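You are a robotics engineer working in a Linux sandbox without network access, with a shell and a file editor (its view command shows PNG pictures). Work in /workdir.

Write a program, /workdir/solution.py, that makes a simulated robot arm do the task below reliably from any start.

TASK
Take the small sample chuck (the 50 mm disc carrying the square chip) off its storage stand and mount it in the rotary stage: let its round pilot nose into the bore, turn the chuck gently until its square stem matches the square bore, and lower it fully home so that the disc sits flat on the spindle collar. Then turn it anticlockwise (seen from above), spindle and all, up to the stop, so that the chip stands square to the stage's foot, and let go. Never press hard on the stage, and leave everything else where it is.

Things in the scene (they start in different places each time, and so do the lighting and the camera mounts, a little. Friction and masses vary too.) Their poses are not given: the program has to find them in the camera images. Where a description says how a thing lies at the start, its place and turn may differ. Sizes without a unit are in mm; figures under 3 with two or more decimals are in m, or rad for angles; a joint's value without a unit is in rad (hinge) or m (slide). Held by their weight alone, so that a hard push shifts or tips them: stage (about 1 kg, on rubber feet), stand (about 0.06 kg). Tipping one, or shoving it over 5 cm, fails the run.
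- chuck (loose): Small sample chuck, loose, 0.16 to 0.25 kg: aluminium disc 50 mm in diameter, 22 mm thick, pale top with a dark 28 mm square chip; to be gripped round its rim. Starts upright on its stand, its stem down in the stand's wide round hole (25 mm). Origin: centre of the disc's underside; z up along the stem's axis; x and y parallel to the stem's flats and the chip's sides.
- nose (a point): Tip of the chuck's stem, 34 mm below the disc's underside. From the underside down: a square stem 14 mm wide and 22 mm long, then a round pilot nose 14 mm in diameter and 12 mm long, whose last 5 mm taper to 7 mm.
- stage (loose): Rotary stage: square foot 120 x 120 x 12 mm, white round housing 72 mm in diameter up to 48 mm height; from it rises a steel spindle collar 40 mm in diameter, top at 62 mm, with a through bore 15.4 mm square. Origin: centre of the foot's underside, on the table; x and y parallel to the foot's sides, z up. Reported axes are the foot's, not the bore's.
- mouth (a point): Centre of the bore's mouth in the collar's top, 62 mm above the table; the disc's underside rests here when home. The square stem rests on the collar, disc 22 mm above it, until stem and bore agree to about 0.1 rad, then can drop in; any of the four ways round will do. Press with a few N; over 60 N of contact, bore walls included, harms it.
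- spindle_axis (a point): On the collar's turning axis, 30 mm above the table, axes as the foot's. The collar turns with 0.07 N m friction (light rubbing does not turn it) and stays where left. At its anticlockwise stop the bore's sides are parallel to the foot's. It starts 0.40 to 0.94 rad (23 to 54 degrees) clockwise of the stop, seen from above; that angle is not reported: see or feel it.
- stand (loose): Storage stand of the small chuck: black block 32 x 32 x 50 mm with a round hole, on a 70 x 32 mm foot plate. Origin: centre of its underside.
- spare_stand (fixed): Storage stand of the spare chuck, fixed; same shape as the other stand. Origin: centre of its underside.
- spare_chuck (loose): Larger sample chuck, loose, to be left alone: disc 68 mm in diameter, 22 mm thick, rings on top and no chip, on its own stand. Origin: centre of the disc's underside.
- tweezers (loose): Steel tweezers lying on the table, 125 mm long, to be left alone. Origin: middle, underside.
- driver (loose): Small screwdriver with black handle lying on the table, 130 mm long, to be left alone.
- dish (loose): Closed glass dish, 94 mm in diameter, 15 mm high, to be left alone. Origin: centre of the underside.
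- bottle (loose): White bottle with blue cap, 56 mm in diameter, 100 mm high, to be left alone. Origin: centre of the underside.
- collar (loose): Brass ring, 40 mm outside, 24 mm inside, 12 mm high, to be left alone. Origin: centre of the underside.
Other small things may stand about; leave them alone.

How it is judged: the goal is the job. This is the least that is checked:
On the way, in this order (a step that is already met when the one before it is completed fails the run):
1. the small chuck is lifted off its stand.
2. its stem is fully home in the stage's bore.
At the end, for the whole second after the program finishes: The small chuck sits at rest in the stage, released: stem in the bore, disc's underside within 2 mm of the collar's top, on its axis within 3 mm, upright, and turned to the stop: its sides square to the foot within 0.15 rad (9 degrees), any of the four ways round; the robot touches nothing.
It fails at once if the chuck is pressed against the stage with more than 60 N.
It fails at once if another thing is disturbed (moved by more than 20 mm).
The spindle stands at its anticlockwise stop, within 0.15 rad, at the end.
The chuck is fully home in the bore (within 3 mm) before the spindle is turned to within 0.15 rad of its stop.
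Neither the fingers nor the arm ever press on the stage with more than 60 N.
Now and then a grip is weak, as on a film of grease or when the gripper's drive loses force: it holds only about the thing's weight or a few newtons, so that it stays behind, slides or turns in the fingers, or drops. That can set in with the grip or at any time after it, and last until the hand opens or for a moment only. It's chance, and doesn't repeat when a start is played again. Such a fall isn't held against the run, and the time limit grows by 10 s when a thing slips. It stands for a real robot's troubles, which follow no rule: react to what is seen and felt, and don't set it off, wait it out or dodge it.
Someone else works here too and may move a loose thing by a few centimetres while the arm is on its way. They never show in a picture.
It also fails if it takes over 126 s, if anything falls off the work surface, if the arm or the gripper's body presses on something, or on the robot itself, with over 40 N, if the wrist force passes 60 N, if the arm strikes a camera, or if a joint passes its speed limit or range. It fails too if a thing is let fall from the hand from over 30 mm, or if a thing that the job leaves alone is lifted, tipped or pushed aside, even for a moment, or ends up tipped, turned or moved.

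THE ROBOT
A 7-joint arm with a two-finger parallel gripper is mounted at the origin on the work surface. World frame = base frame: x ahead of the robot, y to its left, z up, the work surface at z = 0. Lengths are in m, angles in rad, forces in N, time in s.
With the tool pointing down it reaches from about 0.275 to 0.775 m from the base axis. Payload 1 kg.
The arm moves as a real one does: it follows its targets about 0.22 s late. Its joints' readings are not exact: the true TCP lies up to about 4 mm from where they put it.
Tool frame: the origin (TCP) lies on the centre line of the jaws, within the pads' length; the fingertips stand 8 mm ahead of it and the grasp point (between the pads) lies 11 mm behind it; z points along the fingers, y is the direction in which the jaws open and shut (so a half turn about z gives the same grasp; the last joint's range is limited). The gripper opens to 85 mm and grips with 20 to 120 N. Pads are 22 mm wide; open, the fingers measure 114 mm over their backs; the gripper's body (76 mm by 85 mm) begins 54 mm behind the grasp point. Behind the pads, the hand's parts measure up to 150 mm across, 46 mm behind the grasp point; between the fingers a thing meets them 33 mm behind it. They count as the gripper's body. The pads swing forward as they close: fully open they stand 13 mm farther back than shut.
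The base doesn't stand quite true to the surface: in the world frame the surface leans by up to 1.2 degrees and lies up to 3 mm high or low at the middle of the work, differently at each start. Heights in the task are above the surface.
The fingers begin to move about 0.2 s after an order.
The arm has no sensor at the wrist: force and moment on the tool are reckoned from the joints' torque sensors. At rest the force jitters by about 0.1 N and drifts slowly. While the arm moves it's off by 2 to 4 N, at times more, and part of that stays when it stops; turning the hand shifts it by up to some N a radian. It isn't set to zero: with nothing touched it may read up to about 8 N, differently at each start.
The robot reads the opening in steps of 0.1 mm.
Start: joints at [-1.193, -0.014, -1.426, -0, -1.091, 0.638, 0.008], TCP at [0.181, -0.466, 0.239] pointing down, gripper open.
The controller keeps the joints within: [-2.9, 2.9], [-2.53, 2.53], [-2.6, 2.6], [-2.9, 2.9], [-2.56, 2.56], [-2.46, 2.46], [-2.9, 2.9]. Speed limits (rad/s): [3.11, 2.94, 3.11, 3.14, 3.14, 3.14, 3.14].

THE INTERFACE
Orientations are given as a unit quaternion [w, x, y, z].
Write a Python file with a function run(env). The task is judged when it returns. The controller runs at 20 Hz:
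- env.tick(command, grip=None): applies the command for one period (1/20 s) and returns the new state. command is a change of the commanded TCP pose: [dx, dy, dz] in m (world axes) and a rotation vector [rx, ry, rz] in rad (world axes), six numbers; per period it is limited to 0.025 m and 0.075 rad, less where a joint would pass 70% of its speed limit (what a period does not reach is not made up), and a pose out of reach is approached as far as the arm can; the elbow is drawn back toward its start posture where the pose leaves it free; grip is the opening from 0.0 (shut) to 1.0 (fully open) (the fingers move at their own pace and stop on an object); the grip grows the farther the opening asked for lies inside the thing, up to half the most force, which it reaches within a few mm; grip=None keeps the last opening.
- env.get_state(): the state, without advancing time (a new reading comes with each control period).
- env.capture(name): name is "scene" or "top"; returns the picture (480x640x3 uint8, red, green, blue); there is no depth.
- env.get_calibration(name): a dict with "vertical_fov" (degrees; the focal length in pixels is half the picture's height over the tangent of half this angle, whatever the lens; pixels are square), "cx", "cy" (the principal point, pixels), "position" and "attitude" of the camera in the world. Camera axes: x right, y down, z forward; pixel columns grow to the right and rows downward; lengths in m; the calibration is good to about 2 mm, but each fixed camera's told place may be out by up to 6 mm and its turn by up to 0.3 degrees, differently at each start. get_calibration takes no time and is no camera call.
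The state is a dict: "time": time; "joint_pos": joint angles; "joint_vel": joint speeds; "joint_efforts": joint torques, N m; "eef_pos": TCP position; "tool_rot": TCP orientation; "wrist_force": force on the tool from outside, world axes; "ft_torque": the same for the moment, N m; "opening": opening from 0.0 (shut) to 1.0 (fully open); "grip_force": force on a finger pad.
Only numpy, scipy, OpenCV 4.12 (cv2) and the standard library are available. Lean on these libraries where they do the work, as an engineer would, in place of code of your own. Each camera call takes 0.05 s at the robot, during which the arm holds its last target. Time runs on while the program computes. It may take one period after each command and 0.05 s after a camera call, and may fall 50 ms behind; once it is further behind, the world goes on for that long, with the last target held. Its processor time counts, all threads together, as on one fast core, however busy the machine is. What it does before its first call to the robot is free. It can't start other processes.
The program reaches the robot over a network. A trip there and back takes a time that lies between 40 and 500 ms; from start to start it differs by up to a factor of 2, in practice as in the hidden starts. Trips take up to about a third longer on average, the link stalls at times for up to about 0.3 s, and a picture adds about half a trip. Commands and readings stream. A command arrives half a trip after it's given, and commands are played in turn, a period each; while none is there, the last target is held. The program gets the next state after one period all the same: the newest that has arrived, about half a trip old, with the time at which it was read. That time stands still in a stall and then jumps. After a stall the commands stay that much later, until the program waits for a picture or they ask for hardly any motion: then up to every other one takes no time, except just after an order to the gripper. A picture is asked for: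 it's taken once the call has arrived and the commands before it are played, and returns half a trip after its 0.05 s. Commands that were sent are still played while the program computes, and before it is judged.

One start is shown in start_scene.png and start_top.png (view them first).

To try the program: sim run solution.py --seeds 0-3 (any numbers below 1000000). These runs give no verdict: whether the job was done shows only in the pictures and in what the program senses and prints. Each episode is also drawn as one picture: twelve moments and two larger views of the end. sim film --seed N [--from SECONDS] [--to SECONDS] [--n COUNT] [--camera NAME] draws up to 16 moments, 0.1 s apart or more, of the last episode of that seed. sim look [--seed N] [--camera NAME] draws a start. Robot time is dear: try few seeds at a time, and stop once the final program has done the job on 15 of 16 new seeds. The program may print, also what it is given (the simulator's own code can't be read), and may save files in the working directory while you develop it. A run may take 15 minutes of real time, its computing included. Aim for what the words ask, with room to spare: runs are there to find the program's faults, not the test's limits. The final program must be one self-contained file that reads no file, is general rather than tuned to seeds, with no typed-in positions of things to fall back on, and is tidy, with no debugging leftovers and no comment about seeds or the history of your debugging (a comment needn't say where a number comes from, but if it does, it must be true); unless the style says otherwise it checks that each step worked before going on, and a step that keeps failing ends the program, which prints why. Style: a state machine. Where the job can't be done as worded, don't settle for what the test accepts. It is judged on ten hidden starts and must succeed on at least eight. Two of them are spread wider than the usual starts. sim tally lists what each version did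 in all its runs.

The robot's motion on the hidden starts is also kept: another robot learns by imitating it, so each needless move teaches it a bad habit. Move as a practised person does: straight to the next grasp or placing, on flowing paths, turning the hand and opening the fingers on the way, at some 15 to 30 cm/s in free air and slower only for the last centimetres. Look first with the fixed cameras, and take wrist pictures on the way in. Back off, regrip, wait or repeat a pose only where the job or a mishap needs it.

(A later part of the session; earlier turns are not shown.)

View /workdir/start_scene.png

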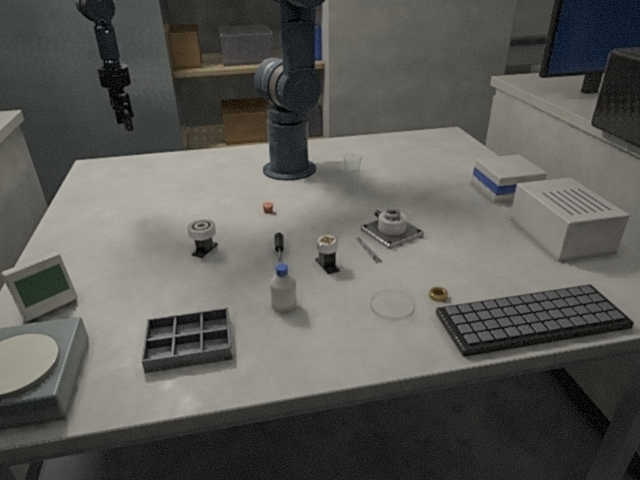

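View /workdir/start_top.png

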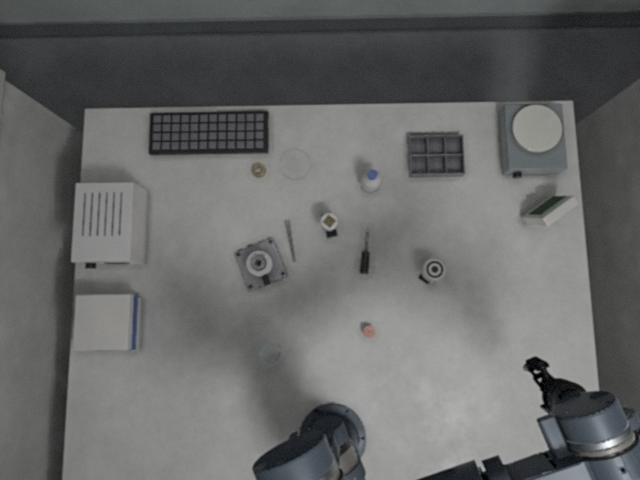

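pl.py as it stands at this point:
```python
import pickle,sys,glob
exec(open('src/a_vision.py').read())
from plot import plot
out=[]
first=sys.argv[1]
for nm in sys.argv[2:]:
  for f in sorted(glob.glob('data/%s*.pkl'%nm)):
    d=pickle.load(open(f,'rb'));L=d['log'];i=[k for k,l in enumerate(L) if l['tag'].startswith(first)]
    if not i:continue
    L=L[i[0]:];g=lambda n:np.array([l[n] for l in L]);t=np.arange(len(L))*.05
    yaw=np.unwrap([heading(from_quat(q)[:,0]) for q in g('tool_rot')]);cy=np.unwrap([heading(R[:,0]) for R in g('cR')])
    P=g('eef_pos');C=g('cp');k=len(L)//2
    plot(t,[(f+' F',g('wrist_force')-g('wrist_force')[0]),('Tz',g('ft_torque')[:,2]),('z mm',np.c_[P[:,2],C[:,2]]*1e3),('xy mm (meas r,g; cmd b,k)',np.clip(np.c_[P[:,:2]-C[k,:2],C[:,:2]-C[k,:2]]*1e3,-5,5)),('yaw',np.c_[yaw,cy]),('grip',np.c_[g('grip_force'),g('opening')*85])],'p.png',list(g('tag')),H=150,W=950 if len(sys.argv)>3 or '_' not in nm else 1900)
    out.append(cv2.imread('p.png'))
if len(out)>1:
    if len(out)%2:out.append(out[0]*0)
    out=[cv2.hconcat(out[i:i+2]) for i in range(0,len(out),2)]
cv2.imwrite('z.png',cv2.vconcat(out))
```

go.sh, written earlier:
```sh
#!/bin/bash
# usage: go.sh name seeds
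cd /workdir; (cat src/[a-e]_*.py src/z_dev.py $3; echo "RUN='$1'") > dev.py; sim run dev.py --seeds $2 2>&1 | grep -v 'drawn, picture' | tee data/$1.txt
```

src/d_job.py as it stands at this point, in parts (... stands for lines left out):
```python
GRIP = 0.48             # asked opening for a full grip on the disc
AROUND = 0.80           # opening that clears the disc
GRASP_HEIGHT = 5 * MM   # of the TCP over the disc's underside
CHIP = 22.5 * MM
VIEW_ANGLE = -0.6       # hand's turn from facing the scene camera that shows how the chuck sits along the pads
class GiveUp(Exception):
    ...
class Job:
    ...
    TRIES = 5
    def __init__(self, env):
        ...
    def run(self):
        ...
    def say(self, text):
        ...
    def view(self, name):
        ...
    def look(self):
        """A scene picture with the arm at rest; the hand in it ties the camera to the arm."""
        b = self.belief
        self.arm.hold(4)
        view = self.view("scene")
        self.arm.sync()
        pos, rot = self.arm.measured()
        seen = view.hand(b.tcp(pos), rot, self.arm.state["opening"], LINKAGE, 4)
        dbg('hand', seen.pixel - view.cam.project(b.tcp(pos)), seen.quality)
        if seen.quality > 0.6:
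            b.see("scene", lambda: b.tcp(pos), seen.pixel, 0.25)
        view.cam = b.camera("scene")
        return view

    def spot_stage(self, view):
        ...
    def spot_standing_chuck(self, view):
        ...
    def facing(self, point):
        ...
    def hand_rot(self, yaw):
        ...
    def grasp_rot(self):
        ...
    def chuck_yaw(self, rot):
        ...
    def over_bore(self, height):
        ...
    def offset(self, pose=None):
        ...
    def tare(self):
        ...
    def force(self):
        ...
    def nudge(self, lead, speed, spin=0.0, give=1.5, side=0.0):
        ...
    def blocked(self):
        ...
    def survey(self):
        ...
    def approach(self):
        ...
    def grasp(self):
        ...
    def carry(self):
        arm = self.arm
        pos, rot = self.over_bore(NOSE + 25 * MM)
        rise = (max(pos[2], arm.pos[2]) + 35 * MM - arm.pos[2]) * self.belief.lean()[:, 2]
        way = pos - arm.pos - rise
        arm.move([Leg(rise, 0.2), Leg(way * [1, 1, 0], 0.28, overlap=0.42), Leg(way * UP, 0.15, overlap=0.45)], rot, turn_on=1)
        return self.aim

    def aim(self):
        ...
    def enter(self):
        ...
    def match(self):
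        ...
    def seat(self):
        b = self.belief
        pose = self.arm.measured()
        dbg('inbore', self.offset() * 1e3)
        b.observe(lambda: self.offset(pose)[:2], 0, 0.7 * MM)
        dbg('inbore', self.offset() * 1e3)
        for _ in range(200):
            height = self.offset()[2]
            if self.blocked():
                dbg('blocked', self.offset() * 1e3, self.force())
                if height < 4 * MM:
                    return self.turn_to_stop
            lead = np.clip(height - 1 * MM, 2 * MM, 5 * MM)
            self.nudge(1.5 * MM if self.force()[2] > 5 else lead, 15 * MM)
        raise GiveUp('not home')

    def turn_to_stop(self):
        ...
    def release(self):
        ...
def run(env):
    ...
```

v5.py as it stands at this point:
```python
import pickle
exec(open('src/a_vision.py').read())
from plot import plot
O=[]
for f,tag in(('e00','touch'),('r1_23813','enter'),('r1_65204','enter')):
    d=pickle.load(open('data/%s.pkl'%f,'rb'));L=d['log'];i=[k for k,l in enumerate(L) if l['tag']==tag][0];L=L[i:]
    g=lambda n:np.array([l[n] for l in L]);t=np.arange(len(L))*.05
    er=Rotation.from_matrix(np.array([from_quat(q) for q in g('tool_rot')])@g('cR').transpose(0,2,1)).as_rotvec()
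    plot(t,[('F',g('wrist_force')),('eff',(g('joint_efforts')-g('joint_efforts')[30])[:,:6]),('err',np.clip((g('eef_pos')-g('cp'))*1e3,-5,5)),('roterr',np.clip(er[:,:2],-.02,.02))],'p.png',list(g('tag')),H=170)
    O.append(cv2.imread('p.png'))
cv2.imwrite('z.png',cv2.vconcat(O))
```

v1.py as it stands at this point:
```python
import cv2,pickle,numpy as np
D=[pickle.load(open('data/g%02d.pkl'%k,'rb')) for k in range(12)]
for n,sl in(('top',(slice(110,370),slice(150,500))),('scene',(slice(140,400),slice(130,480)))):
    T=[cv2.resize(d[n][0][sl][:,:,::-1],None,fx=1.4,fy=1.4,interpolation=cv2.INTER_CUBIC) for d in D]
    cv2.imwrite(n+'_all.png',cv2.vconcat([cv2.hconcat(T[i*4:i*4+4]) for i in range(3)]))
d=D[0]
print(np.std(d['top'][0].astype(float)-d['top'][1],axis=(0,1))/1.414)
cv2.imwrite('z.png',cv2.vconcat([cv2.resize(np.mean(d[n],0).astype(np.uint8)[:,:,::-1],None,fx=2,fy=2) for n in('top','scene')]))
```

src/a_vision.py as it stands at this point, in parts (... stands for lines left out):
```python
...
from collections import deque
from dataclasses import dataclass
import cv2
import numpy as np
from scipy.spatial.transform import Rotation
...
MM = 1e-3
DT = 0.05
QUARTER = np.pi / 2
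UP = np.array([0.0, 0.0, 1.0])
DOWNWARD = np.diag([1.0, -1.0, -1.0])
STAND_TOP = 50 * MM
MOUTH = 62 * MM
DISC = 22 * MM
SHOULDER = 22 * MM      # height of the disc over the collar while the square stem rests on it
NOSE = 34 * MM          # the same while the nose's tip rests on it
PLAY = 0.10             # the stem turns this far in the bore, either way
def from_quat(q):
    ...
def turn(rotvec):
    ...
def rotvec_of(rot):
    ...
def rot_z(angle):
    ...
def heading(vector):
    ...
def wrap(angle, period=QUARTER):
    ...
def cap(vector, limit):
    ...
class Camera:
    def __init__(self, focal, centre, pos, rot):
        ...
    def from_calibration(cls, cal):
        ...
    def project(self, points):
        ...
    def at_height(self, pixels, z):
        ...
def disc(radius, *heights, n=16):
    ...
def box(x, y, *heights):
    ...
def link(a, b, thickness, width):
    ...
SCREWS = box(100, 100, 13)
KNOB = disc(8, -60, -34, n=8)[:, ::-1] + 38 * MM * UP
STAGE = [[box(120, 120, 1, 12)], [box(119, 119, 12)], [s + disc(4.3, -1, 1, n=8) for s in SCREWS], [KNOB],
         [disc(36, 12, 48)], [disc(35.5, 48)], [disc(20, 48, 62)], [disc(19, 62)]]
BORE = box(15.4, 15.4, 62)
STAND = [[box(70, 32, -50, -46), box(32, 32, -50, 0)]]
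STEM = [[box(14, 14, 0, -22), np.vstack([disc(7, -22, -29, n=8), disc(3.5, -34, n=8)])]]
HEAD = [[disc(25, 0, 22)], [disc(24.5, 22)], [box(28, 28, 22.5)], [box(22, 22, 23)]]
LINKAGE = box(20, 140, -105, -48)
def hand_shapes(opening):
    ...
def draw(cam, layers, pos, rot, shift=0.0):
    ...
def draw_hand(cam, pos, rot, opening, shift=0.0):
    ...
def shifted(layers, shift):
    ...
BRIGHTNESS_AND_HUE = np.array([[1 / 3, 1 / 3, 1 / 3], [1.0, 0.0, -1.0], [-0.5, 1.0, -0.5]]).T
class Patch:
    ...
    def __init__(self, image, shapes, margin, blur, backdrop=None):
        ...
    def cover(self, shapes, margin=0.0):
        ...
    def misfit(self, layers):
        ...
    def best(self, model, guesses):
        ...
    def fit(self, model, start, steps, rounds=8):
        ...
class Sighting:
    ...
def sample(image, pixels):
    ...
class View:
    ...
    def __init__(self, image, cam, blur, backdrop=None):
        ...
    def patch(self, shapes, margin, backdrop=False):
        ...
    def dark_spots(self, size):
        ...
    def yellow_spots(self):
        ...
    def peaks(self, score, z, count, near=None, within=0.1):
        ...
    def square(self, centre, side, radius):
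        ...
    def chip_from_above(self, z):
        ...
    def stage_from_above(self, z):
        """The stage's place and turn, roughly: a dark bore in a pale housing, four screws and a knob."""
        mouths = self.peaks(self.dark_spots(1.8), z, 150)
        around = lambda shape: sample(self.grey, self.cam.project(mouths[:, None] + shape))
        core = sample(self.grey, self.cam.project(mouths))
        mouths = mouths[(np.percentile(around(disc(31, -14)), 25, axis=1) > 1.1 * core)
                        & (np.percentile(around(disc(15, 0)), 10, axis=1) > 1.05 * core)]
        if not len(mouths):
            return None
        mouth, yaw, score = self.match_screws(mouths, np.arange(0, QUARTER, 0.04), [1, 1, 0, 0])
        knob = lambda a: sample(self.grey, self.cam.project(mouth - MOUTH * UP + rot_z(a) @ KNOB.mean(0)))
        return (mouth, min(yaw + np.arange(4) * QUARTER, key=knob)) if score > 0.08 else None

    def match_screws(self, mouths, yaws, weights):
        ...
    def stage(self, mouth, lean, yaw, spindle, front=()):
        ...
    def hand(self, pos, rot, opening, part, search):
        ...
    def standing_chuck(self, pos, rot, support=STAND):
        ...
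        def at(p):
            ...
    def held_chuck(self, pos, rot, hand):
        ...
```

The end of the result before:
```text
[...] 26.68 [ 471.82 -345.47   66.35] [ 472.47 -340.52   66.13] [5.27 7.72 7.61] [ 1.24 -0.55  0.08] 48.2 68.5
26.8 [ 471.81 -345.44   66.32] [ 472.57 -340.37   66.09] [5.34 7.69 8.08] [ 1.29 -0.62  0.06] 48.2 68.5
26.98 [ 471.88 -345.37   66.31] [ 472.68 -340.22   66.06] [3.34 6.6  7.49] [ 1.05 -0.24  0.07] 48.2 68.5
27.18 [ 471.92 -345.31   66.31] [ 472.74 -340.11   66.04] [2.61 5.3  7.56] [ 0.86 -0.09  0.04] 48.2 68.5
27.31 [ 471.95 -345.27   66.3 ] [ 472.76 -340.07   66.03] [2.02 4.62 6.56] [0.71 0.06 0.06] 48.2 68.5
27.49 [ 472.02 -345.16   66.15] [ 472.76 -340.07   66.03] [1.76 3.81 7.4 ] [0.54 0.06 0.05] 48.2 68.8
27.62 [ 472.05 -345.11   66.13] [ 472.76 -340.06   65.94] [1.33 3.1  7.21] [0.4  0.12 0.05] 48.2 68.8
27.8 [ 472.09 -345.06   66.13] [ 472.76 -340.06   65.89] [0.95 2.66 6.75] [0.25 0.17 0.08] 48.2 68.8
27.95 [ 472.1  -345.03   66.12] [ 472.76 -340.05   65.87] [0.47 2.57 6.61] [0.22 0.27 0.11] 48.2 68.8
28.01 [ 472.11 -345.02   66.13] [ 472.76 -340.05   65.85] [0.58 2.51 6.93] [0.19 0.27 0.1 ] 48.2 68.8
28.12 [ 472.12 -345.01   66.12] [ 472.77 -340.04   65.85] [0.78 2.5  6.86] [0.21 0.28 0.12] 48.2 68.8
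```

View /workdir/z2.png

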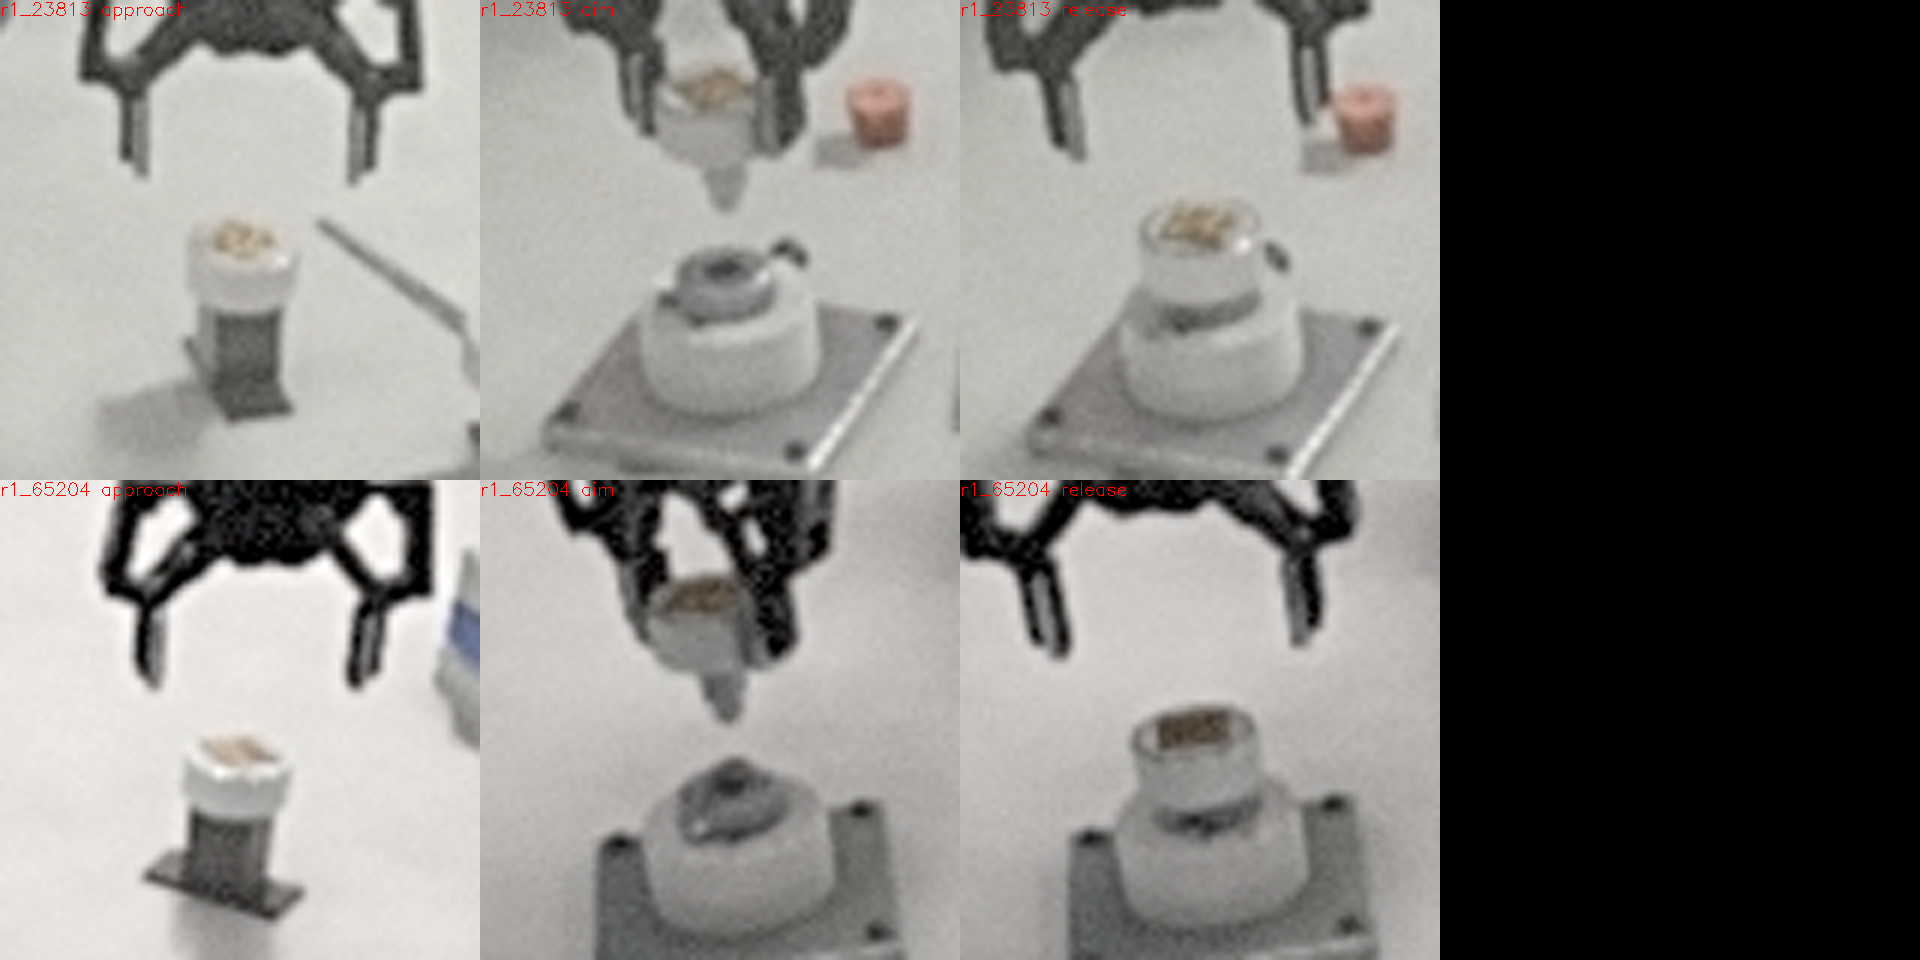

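```bash
cd /workdir; python3 - <<'E'
s=open('src/d_job.py').read()
s=s.replace("""        self.arm.hold(4)
        view = self.view("scene")
        self.arm.sync()
""","""        self.arm.hold(7)
        view = self.view("scene")
        self.arm.state = self.env.get_state()
""").replace("overlap=0.45)], rot","overlap=0.35)], rot")
s=s.replace("lead = np.clip(height - 1 * MM, 2 * MM, 5 * MM)","lead = np.clip(height - 3 * MM, 2.2 * MM, 5 * MM)")
open('src/d_job.py','w').write(s)
E
cat > x2.py <<'E'
def _aim(self):
    arm=self.arm;_REC['tag']='lat';arm.hold(20)
    r=arm.pos*[1,1,0];r/=np.linalg.norm(r);t=np.cross(UP,r)
    for d in (t,-t,r,-r):
        for i in range(30):arm.step(arm.pos+d*MM*DT*1.5-UP*MM*DT*2,arm.rot)
        for i in range(10):arm.step(arm.pos-UP*MM*DT*2,arm.rot)
    arm.move([Leg(16*MM*UP,.1)]);arm.hold(10)
    return _aim0(self)
_aim0=Job.aim
def _turn(self):
    arm=self.arm
    def spin(w):
        rot=turn(self.belief.lean()[:,2]*w*DT)@arm.rot;arm.step(arm.pos+(arm.rot-rot)@self.belief['held'],rot)
    rest=lambda:wrap(self.foot-self.chuck_yaw(arm.rot)-.5)+.5
    arm.step(arm.pos+1*MM*UP,arm.rot);arm.hold(10)
    if MODE==0:
        while rest()>0:spin(.3)
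        _REC['tag']='slow';T=[]
        for i in range(300):
            spin(.025);T.append(arm.state['ft_torque'][2])
            if i>25 and np.median(T[20:])-T[-1]>.25:break
        arm.hold(20)
    else:
        _REC['tag']='loosen'
        for o in np.arange(44,52,.1):
            arm.hold(1,o/85)
        _REC['tag']='tighten'
        for o in np.arange(52,44,-.05):
            arm.hold(1,o/85)
            if arm.state['grip_force']>2:break
        arm.hold(15);_REC['tag']='spin'
        while rest()>-.35:spin(.25)
        arm.hold(15);_REC['tag']='back'
        for i in range(10):spin(-.2)
    return self.release
Job.turn_to_stop=_turn
E
(cat x2.py; echo "MODE=0;Job.aim=_aim") > xa.py; (cat x2.py; echo "MODE=1") > xb.py; ./go.sh r2 0 xa.py; ./go.sh r3 4 xb.py; python3 pl.py lat r2_; cp z.png z2.png; python3 pl.py enter r3_; python3 -c "
import pickle,glob
L=pickle.load(open(glob.glob('data/r3_*.pkl')[0],'rb'))['log']
for l in [l for l in L if l['tag'] in('loosen','tighten')][::4]:print(round(l['grip']*85,2),round(l['opening']*85,1),round(l['grip_force'],1),end=' | ')"
```

View /workdir/z2.png

View /workdir/z.png

```text
seed 0: ran (46.76 s, 0.51 s of it while the program computed)
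  peaks (forces smoothed over 0.04 s; joint_speed as a share of its limit): {'wrist_N': 32.91, 'joint_speed': 0.24}
  printed:
       0.0 s  survey
              tophand [ 0.   -1.45] 0.875 spindle -0.620 foot 5.786 chip 0.694
              stage [-1.11 -3.31] 0.417 0.671 0.012
              chuck [-0.48 -4.62] 0.925 -0.004 58.811 126.545
       0.0 s  approach
              hand [0.48 0.73] 0.931
              chuck [ 0.16 -0.21] 0.930 0.012 59.136 126.726
       5.0 s  grasp
              held [-0.69 -0.    6.51] table [ 3.36 -0.24  0.92]
       6.6 s  carry
       8.8 s  _aim
              hand [-0.23  0.3 ] 0.914
              heldseen [ 0.9  -0.09] 0.905 -0.001 [ 86.85   3.14 112.35   5.35 113.22   9.86  72.68  14.26  82.47  26.96  69.4    2.27]
              stage [0.05 0.17] 0.435 0.670 -0.007
              held [-3.66 -0.13  7.74] table [ 2.56 -0.21  0.84]
      19.6 s  enter
      28.9 s  seat
              inbore [ 0.65 -0.14 17.98]
              inbore [ 0.22 -0.06 17.8 ]
              blocked [ 0.45 -1.1   1.76] [ 2.81  1.82 10.16]
      32.9 s  _turn
      43.1 s  release
              hand [0.03 0.64] 0.928
              stage [-1.34  0.5 ] 0.303 0.611 0.030
      45.2 s  the stage has been moved
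    saved r2_23813
1 run
seed 4: stopped at 46.33 s: the force at the wrist passed 60 N (46.33 s, 0.42 s of it while the program computed)
  peaks (forces smoothed over 0.04 s; joint_speed as a share of its limit): {'wrist_N': 60.2, 'joint_speed': 0.6}
  printed:
       0.0 s  survey
              tophand [-0.48  2.74] 0.832 spindle -0.447 foot 6.254 chip 1.121
              stage [ 0.08 -2.68] 0.716 0.700 0.012
              chuck [-0.22 -3.19] 0.908 -0.077 54.690 126.875
       0.0 s  approach
              hand [-1.25  0.6 ] 0.876
              chuck [-0.17 -0.18] 0.909 -0.045 56.848 138.203
       4.3 s  grasp
              held [-0.81 -0.    6.51] table [ 1.83 -0.59 -0.61]
       6.0 s  carry
       7.9 s  aim
              hand [0.06 0.06] 0.919
              heldseen [ 0.4 -0.5] 0.783 0.071 [ 86.49   5.88 119.12   7.32 144.1   14.03  65.68  17.46 113.48  36.81  69.69   3.39]
              stage [0.16 0.06] 0.632 0.700 0.023
              held [-1.69 -0.05  6.28] table [ 1.9  -0.66 -0.66]
       8.8 s  enter
      17.2 s  seat
              inbore [ 0.14 -0.4  17.9 ]
              inbore [ 0.04 -0.22 17.84]
              blocked [ 0.6  -0.54  1.9 ] [-0.01  1.59  5.93]
      21.1 s  _turn
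1 run
Traceback (most recent call last):
  File "/workdir/pl.py", line 18, in <module>
    cv2.imwrite('z.png',cv2.vconcat(out))
    ~~~~~~~~~~~^^^^^^^^^^^^^^^^^^^^^^^^^^
cv2.error: OpenCV(4.12.0) /io/opencv/modules/imgcodecs/src/loadsave.cpp:1146: error: (-215:Assertion failed) !_img.empty() in function 'imwrite'

Traceback (most recent call last):
  File "<string>", line 3, in <module>
    L=pickle.load(open(glob.glob('data/r3_*.pkl')[0],'rb'))['log']
                       ~~~~~~~~~~~~~~~~~~~~~~~~~~^^^
IndexError: list index out of range
```

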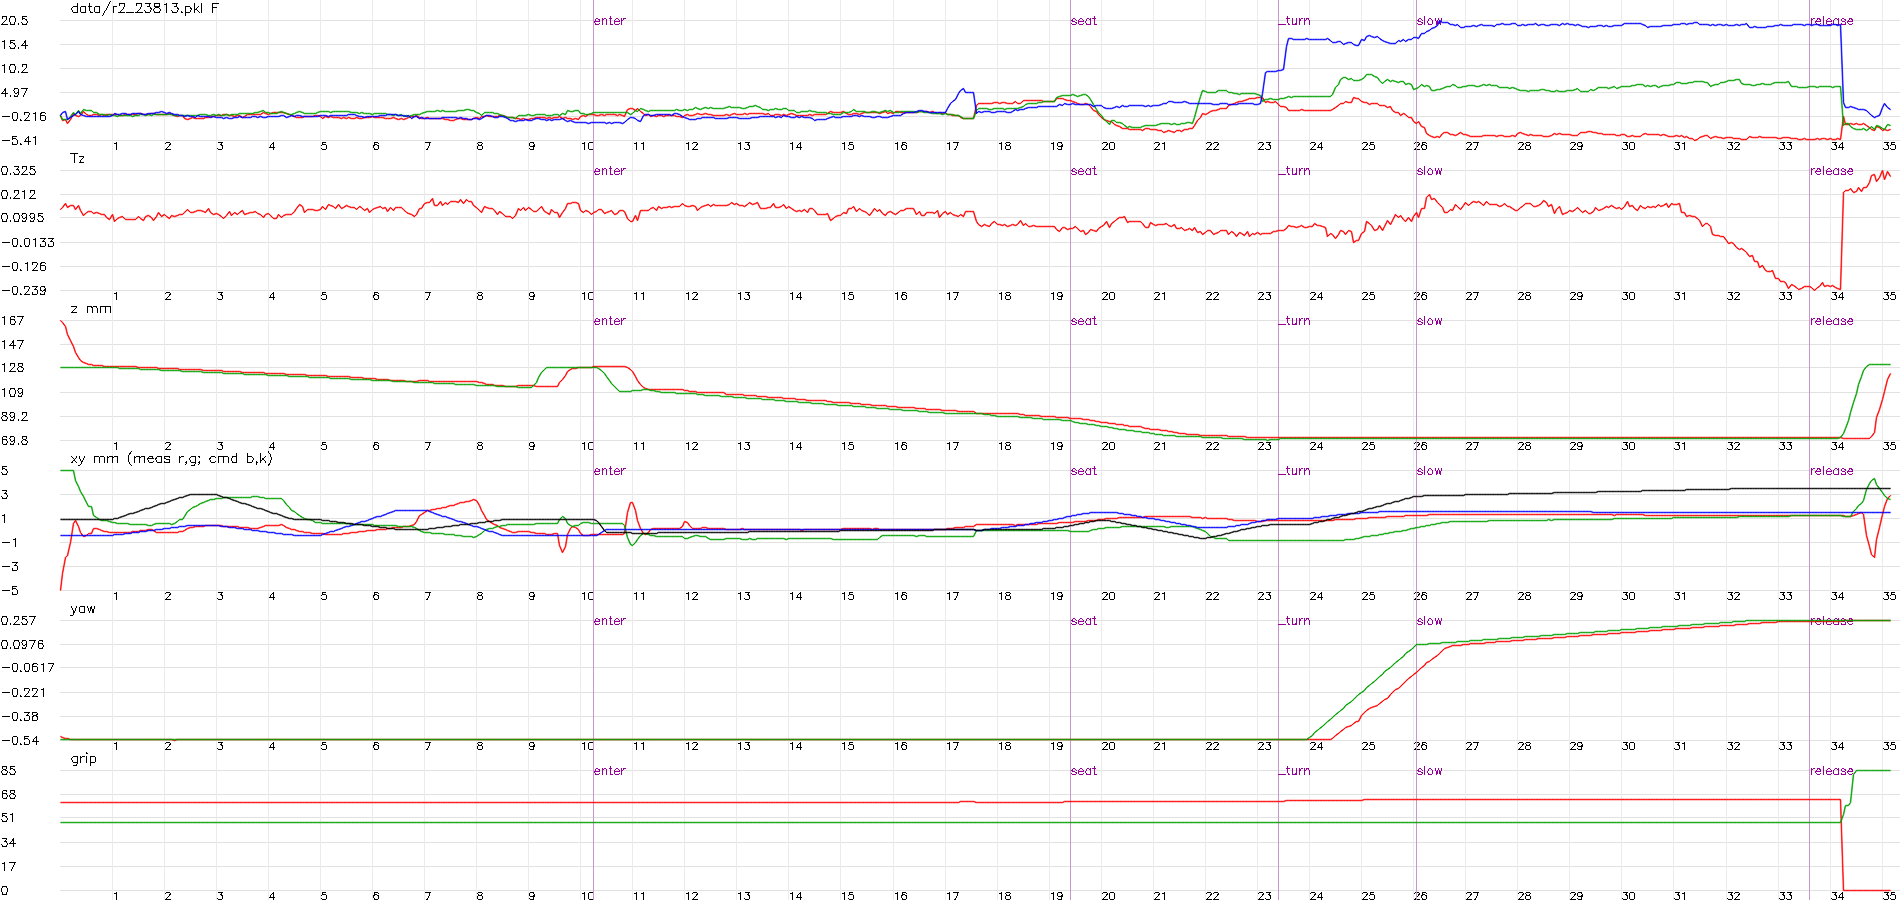

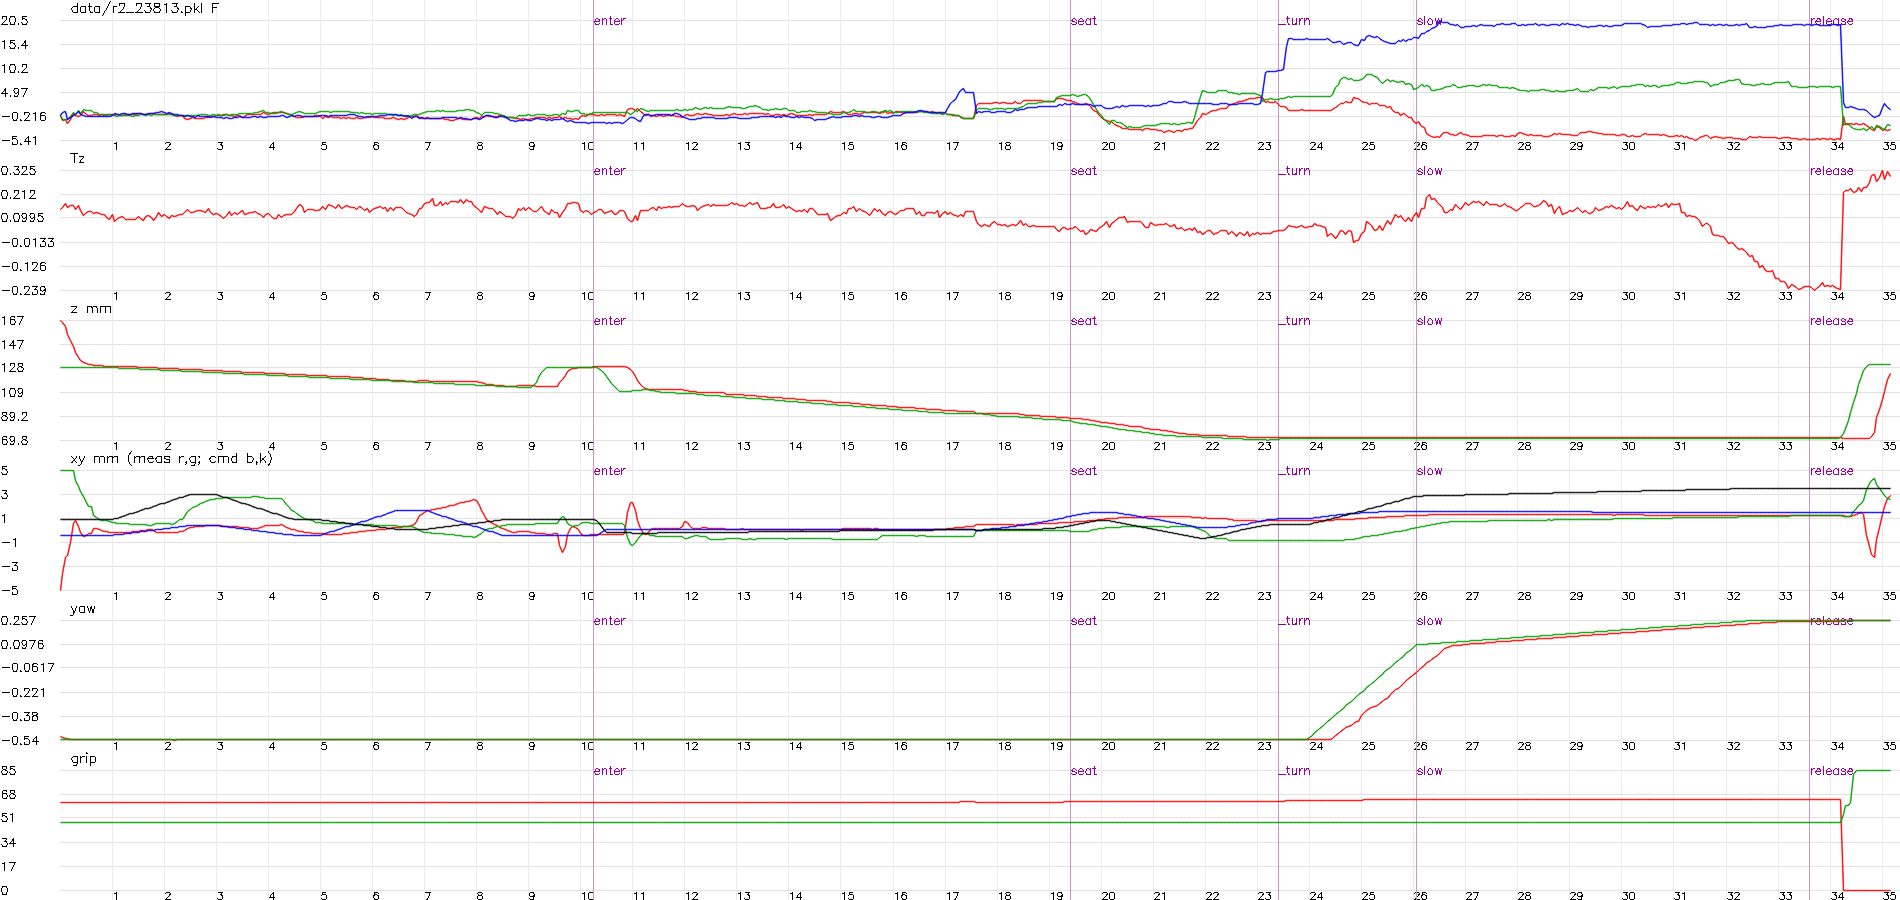

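```bash
cd /workdir; cat > t4.py <<'E'
import pickle
exec(open('src/a_vision.py').read())
I=np.eye(3);A=[];Bs=[];rows=[]
g=np.mgrid[40:-40:-.2,40:-40:-.2].transpose(1,2,0)*MM;g=np.dstack([g,g[...,0]*0])
for k in range(12):
    d=pickle.load(open('data/g%02d.pkl'%k,'rb'));ct=Camera.from_calibration(d['top_cal'])
    im=np.mean(d['top'],0).astype(np.uint8);T=View(im,ct,.9);m,y=T.stage_from_above(.062)
    b,_=T.square(m,15.4,15);st=T.stage(ct.at_height(b.pixel,.062),I,y,b.angle-y);m=ct.at_height(st.pixel,.062)
    sp=wrap(b.angle-st.angle+.67)-.67
    for L,a in((A,st.angle),(Bs,st.angle+sp)):
        p=ct.project(m-.009*UP+g@rot_z(a).T).astype(np.float32);z=cv2.remap(T.grey,p,None,cv2.INTER_CUBIC);L.append(z/np.percentile(z,85)*220)
out=[np.mean(A,0),np.mean(Bs,0)]+Bs[:10]
cv2.imwrite('z.png',cv2.vconcat([cv2.hconcat(out[i*4:i*4+4]) for i in range(3)]).clip(0,255).astype(np.uint8))
E
python3 t4.py
```

View /workdir/z.png

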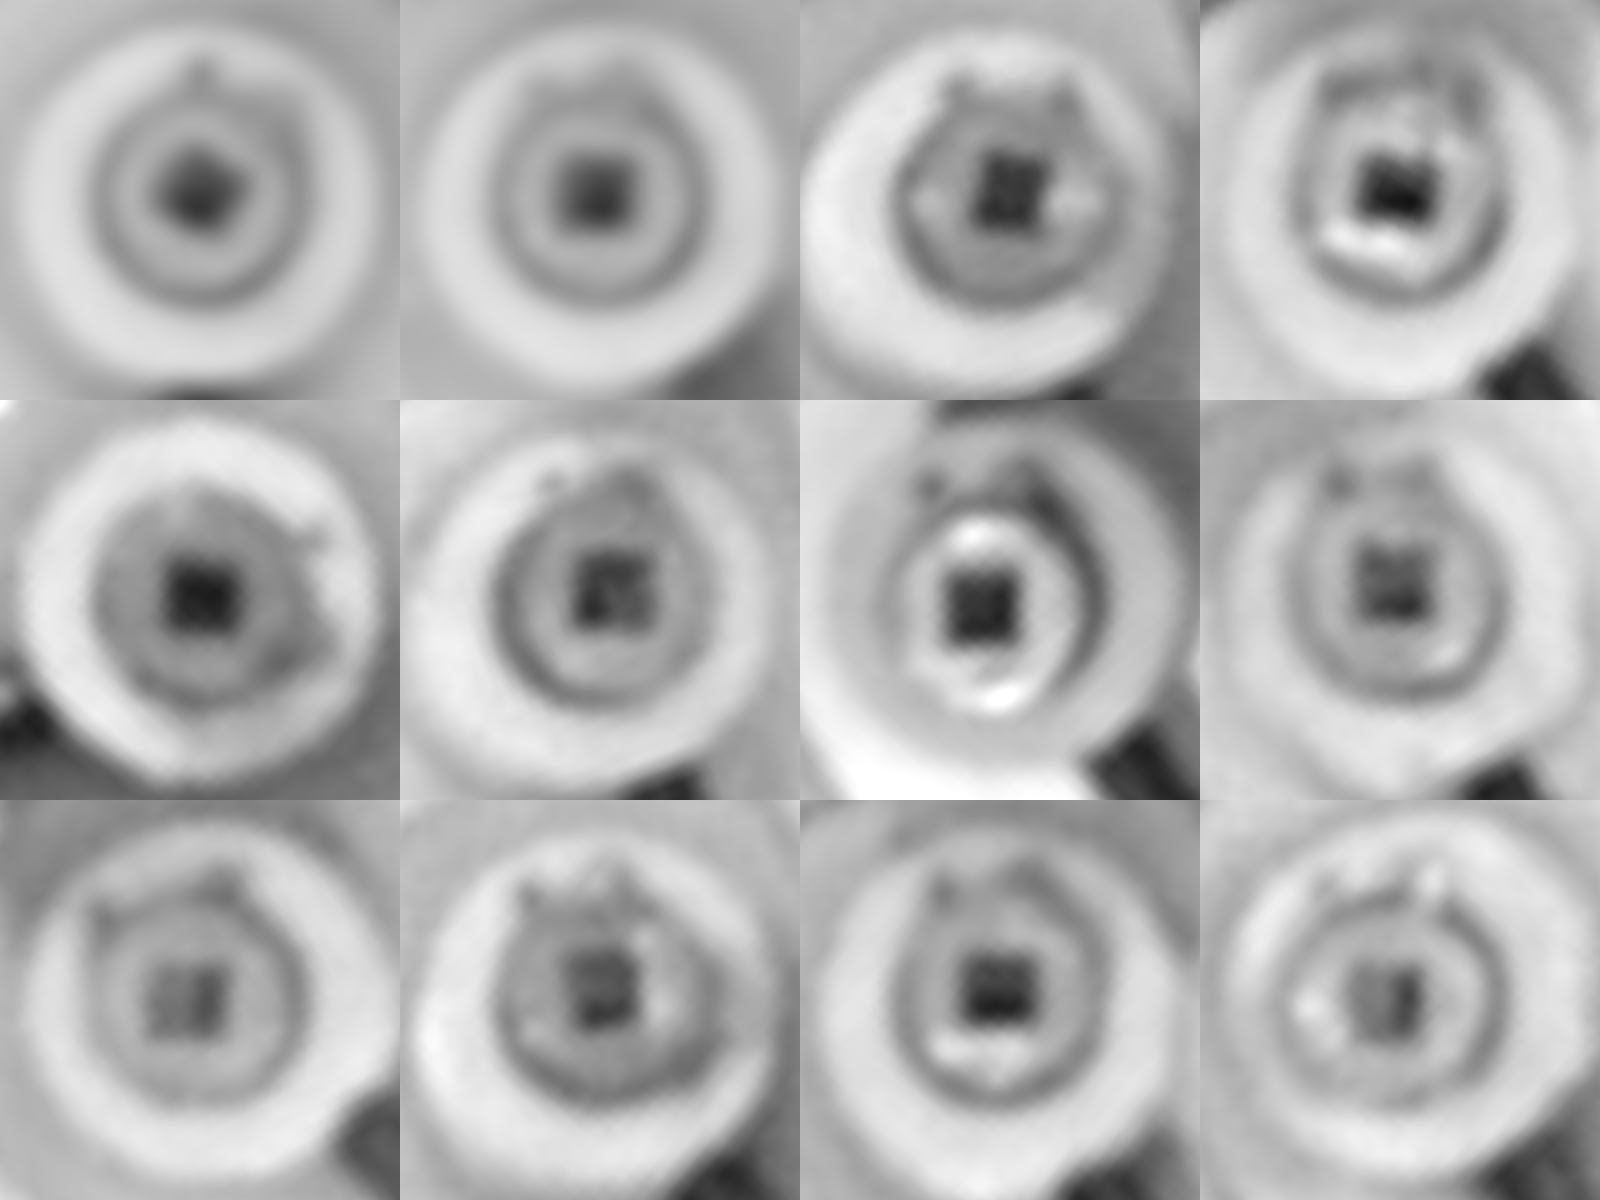

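```bash
cd /workdir; python3 - <<'E'
s=open('src/a_vision.py').read()
s=s.replace("knob = lambda a: sample(self.grey, self.cam.project(mouth - MOUTH * UP + rot_z(a) @ KNOB.mean(0)))",
"""inside = KNOB.mean(0) + 0.5 * (KNOB - KNOB.mean(0)) - MOUTH * UP
        knob = lambda a: np.percentile(sample(self.grey, self.cam.project(mouth + inside @ rot_z(a).T)), 25)""")
open('src/a_vision.py','w').write(s)
E
cat > t5.py <<'E'
import pickle
from scipy.optimize import least_squares
exec(open('src/a_vision.py').read())
I=np.eye(3);items=[]
N=dict(sxy=100,sz=12.5,sr=4.3,fb=1,fs=120,ft=119,kr=8,k0=-60,k1=-34,kz=38,hr=36,htr=35.5,cr=20,ctr=19,cb=20,bore=15.4,bz=62,blur_t=9,blur_s=7)
def model(n,sp):
    return [[box(n['fs'],n['fs'],n['fb'],11)],[box(n['ft'],n['ft'],12)],[s+disc(n['sr'],0,n=8) for s in box(n['sxy'],n['sxy'],n['sz'])],[disc(n['kr'],n['k0'],n['k1'],n=8)[:,::-1]+n['kz']*MM*UP],
      [disc(n['hr'],12,47)],[disc(n['htr'],48)],[np.vstack([disc(n['cb'],48),disc(n['cr'],61)])],[disc(n['ctr'],62)],[box(n['bore'],n['bore'],n['bz'])@rot_z(sp).T]]
for k in range(12):
    d=pickle.load(open('data/g%02d.pkl'%k,'rb'));ct=Camera.from_calibration(d['top_cal']);cs=Camera.from_calibration(d['scene_cal'])
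    T=View(d['top'][0],ct,.9);m,y=T.stage_from_above(.062);S=View(d['scene'][0],cs,.7)
    b,_=T.square(m,15.4,15);st=T.stage(ct.at_height(b.pixel,.062),I,y,b.angle-y);m=ct.at_height(st.pixel,.062);sp=b.angle-st.angle
    g=np.mgrid[-24:25:3,-16:17:2].reshape(2,-1).T*MM
    m2,y2,s=S.match_screws(m+np.c_[g,g[:,0]*0],np.array([st.angle]),[.5,1,1,1]);ss=S.stage(m2,I,y2,sp)
    for V,nm,s_ in((T,'t',st),(S,'s',ss)):
        sh=s_.pixel-V.cam.project(m)
        pa=V.patch(sum(draw(V.cam,model(N,sp),m-.062*UP,rot_z(st.angle),sh),[]),2.5)
        items.append([pa,V.cam,m-.062*UP,sp,np.r_[sh,s_.angle],nm,sh])
keys=list(N);x0=np.array([N[k] for k in keys],float);x=x0.copy()
for it in range(6):
    n=dict(zip(keys,x))
    for J in items:J[0].covers={};J[4],q=J[0].fit(lambda p:draw(J[1],model(n,J[3]),J[2],rot_z(p[2]),p[:2]),J[4],[.1,.1,.005])
    def res(x):
        n=dict(zip(keys,x));R=[]
        for pa,cam,o,sp,p,nm,_ in items:
            pa.blur=n['blur_'+nm]/10;R.append((pa.misfit(draw(cam,model(n,sp),o,rot_z(p[2]),p[:2]))*np.sqrt(pa.weight))[:,0]/5)
        return np.concatenate(R+[(x-x0)*.7])
    x=least_squares(res,x,jac=lambda x:np.stack([(res(x+d)-res(x-d))/.4 for d in np.eye(len(x))*.2],1),max_nfev=3).x
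print(dict(zip(keys,x.round(1).tolist())))
for nm in 'ts':
    D=np.array([J[4][:2]-J[6] for J in items if J[5]==nm]);print(nm,D.mean(0),D.std(0))
print(np.round([items[i+1][4][2]-items[i][4][2] for i in range(0,24,2)],3))
# chuck
N=dict(r=25,tr=24.5,tz=22,chip=28,cz=22.5,gold=22,gz=23,sw=32,ez=22)
def cm(n):return [[disc(n['r'],0,n['ez'])],[disc(n['tr'],22)],[box(n['chip'],n['chip'],n['cz'])],[box(n['gold'],n['gold'],n['gz'])]]
items=[]
for k in range(12):
    d=pickle.load(open('data/g%02d.pkl'%k,'rb'));ct=Camera.from_calibration(d['top_cal']);cs=Camera.from_calibration(d['scene_cal'])
    c=View(d['top'][0],ct,.9).chip_from_above(.0725);S=View(np.mean(d['scene'],0).astype(np.uint8),cs,.7);cp=ct.at_height(c.pixel,.0725)-.0225*UP
    kk=S.peaks(S.yellow_spots(),.0725,3,cp,.04)[0]-.0225*UP;sk,_=S.standing_chuck(kk,rot_z(c.angle));sh=sk.pixel-cs.project(cp)
    pa=S.patch([cs.project(cp+disc(26,0,22))+sh,cs.project(cp+disc(22,-22,0))+sh],2.5)
    items.append([pa,cs,cp,c.angle,np.r_[sh,0,0,0],sh])
at=lambda n,J,p:draw(J[1],[[box(70,32,-50,-46),box(n['sw'],n['sw'],-50,0)]],J[2],rot_z(p[3]),p[:2]+[p[4],0])+draw(J[1],cm(n),J[2],rot_z(J[3]+p[2]),p[:2])
for J in items:J[4]=np.array(J[0].best(lambda p:at(N,J,p),[np.r_[J[5],0,a,0] for a in np.arange(-.8,.9,.2)]))
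keys=list(N);x0=np.array([N[k] for k in keys],float);x=x0.copy()
for it in range(8):
    n=dict(zip(keys,x))
    for J in items:J[4],q=J[0].fit(lambda p:at(n,J,p),J[4],[.1,.1,.03,.04,.1])
    res=lambda x:np.concatenate([(J[0].misfit(at(dict(zip(keys,x)),J,J[4]))*np.sqrt(J[0].weight)).ravel()/5 for J in items]+[(x-x0)*.7])
    x=least_squares(res,x,jac=lambda x:np.stack([(res(x+d)-res(x-d))/.4 for d in np.eye(len(x))*.2],1),max_nfev=3).x
print(dict(zip(keys,x.round(1).tolist())));D=np.array([J[4][:2]-J[5] for J in items]);print(D.mean(0),D.std(0),np.round([J[4][2] for J in items],2))
E
OMP_NUM_THREADS=1 python3 t5.py
```

```text
{'sxy': 100.1, 'sz': 15.4, 'sr': 4.4, 'fb': -0.6, 'fs': 119.8, 'ft': 117.9, 'kr': 9.6, 'k0': -64.3, 'k1': -34.2, 'kz': 31.3, 'hr': 34.6, 'htr': 36.0, 'cr': 20.9, 'ctr': 19.1, 'cb': 21.3, 'bore': 15.2, 'bz': 63.1, 'blur_t': 8.5, 'blur_s': 7.4}
t [ 0.05502821 -0.05214382] [0.07069089 0.10317507]
s [0.02679296 0.03752049] [0.12533025 0.17777339]
[-0.001  0.004  0.004 -0.013 -0.013  0.004 -0.     0.003  0.004  0.001
  0.002 -0.005]
{'r': 24.7, 'tr': 25.3, 'tz': 22.0, 'chip': 29.1, 'cz': 22.9, 'gold': 26.7, 'gz': 23.2, 'sw': 30.7, 'ez': 21.0}
[0.00945698 0.04936131] [0.0645875  0.07297783] [-0.03 -0.01  0.07  0.12 -0.02 -0.1  -0.05 -0.02 -0.08  0.01 -0.01  0.  ]
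```

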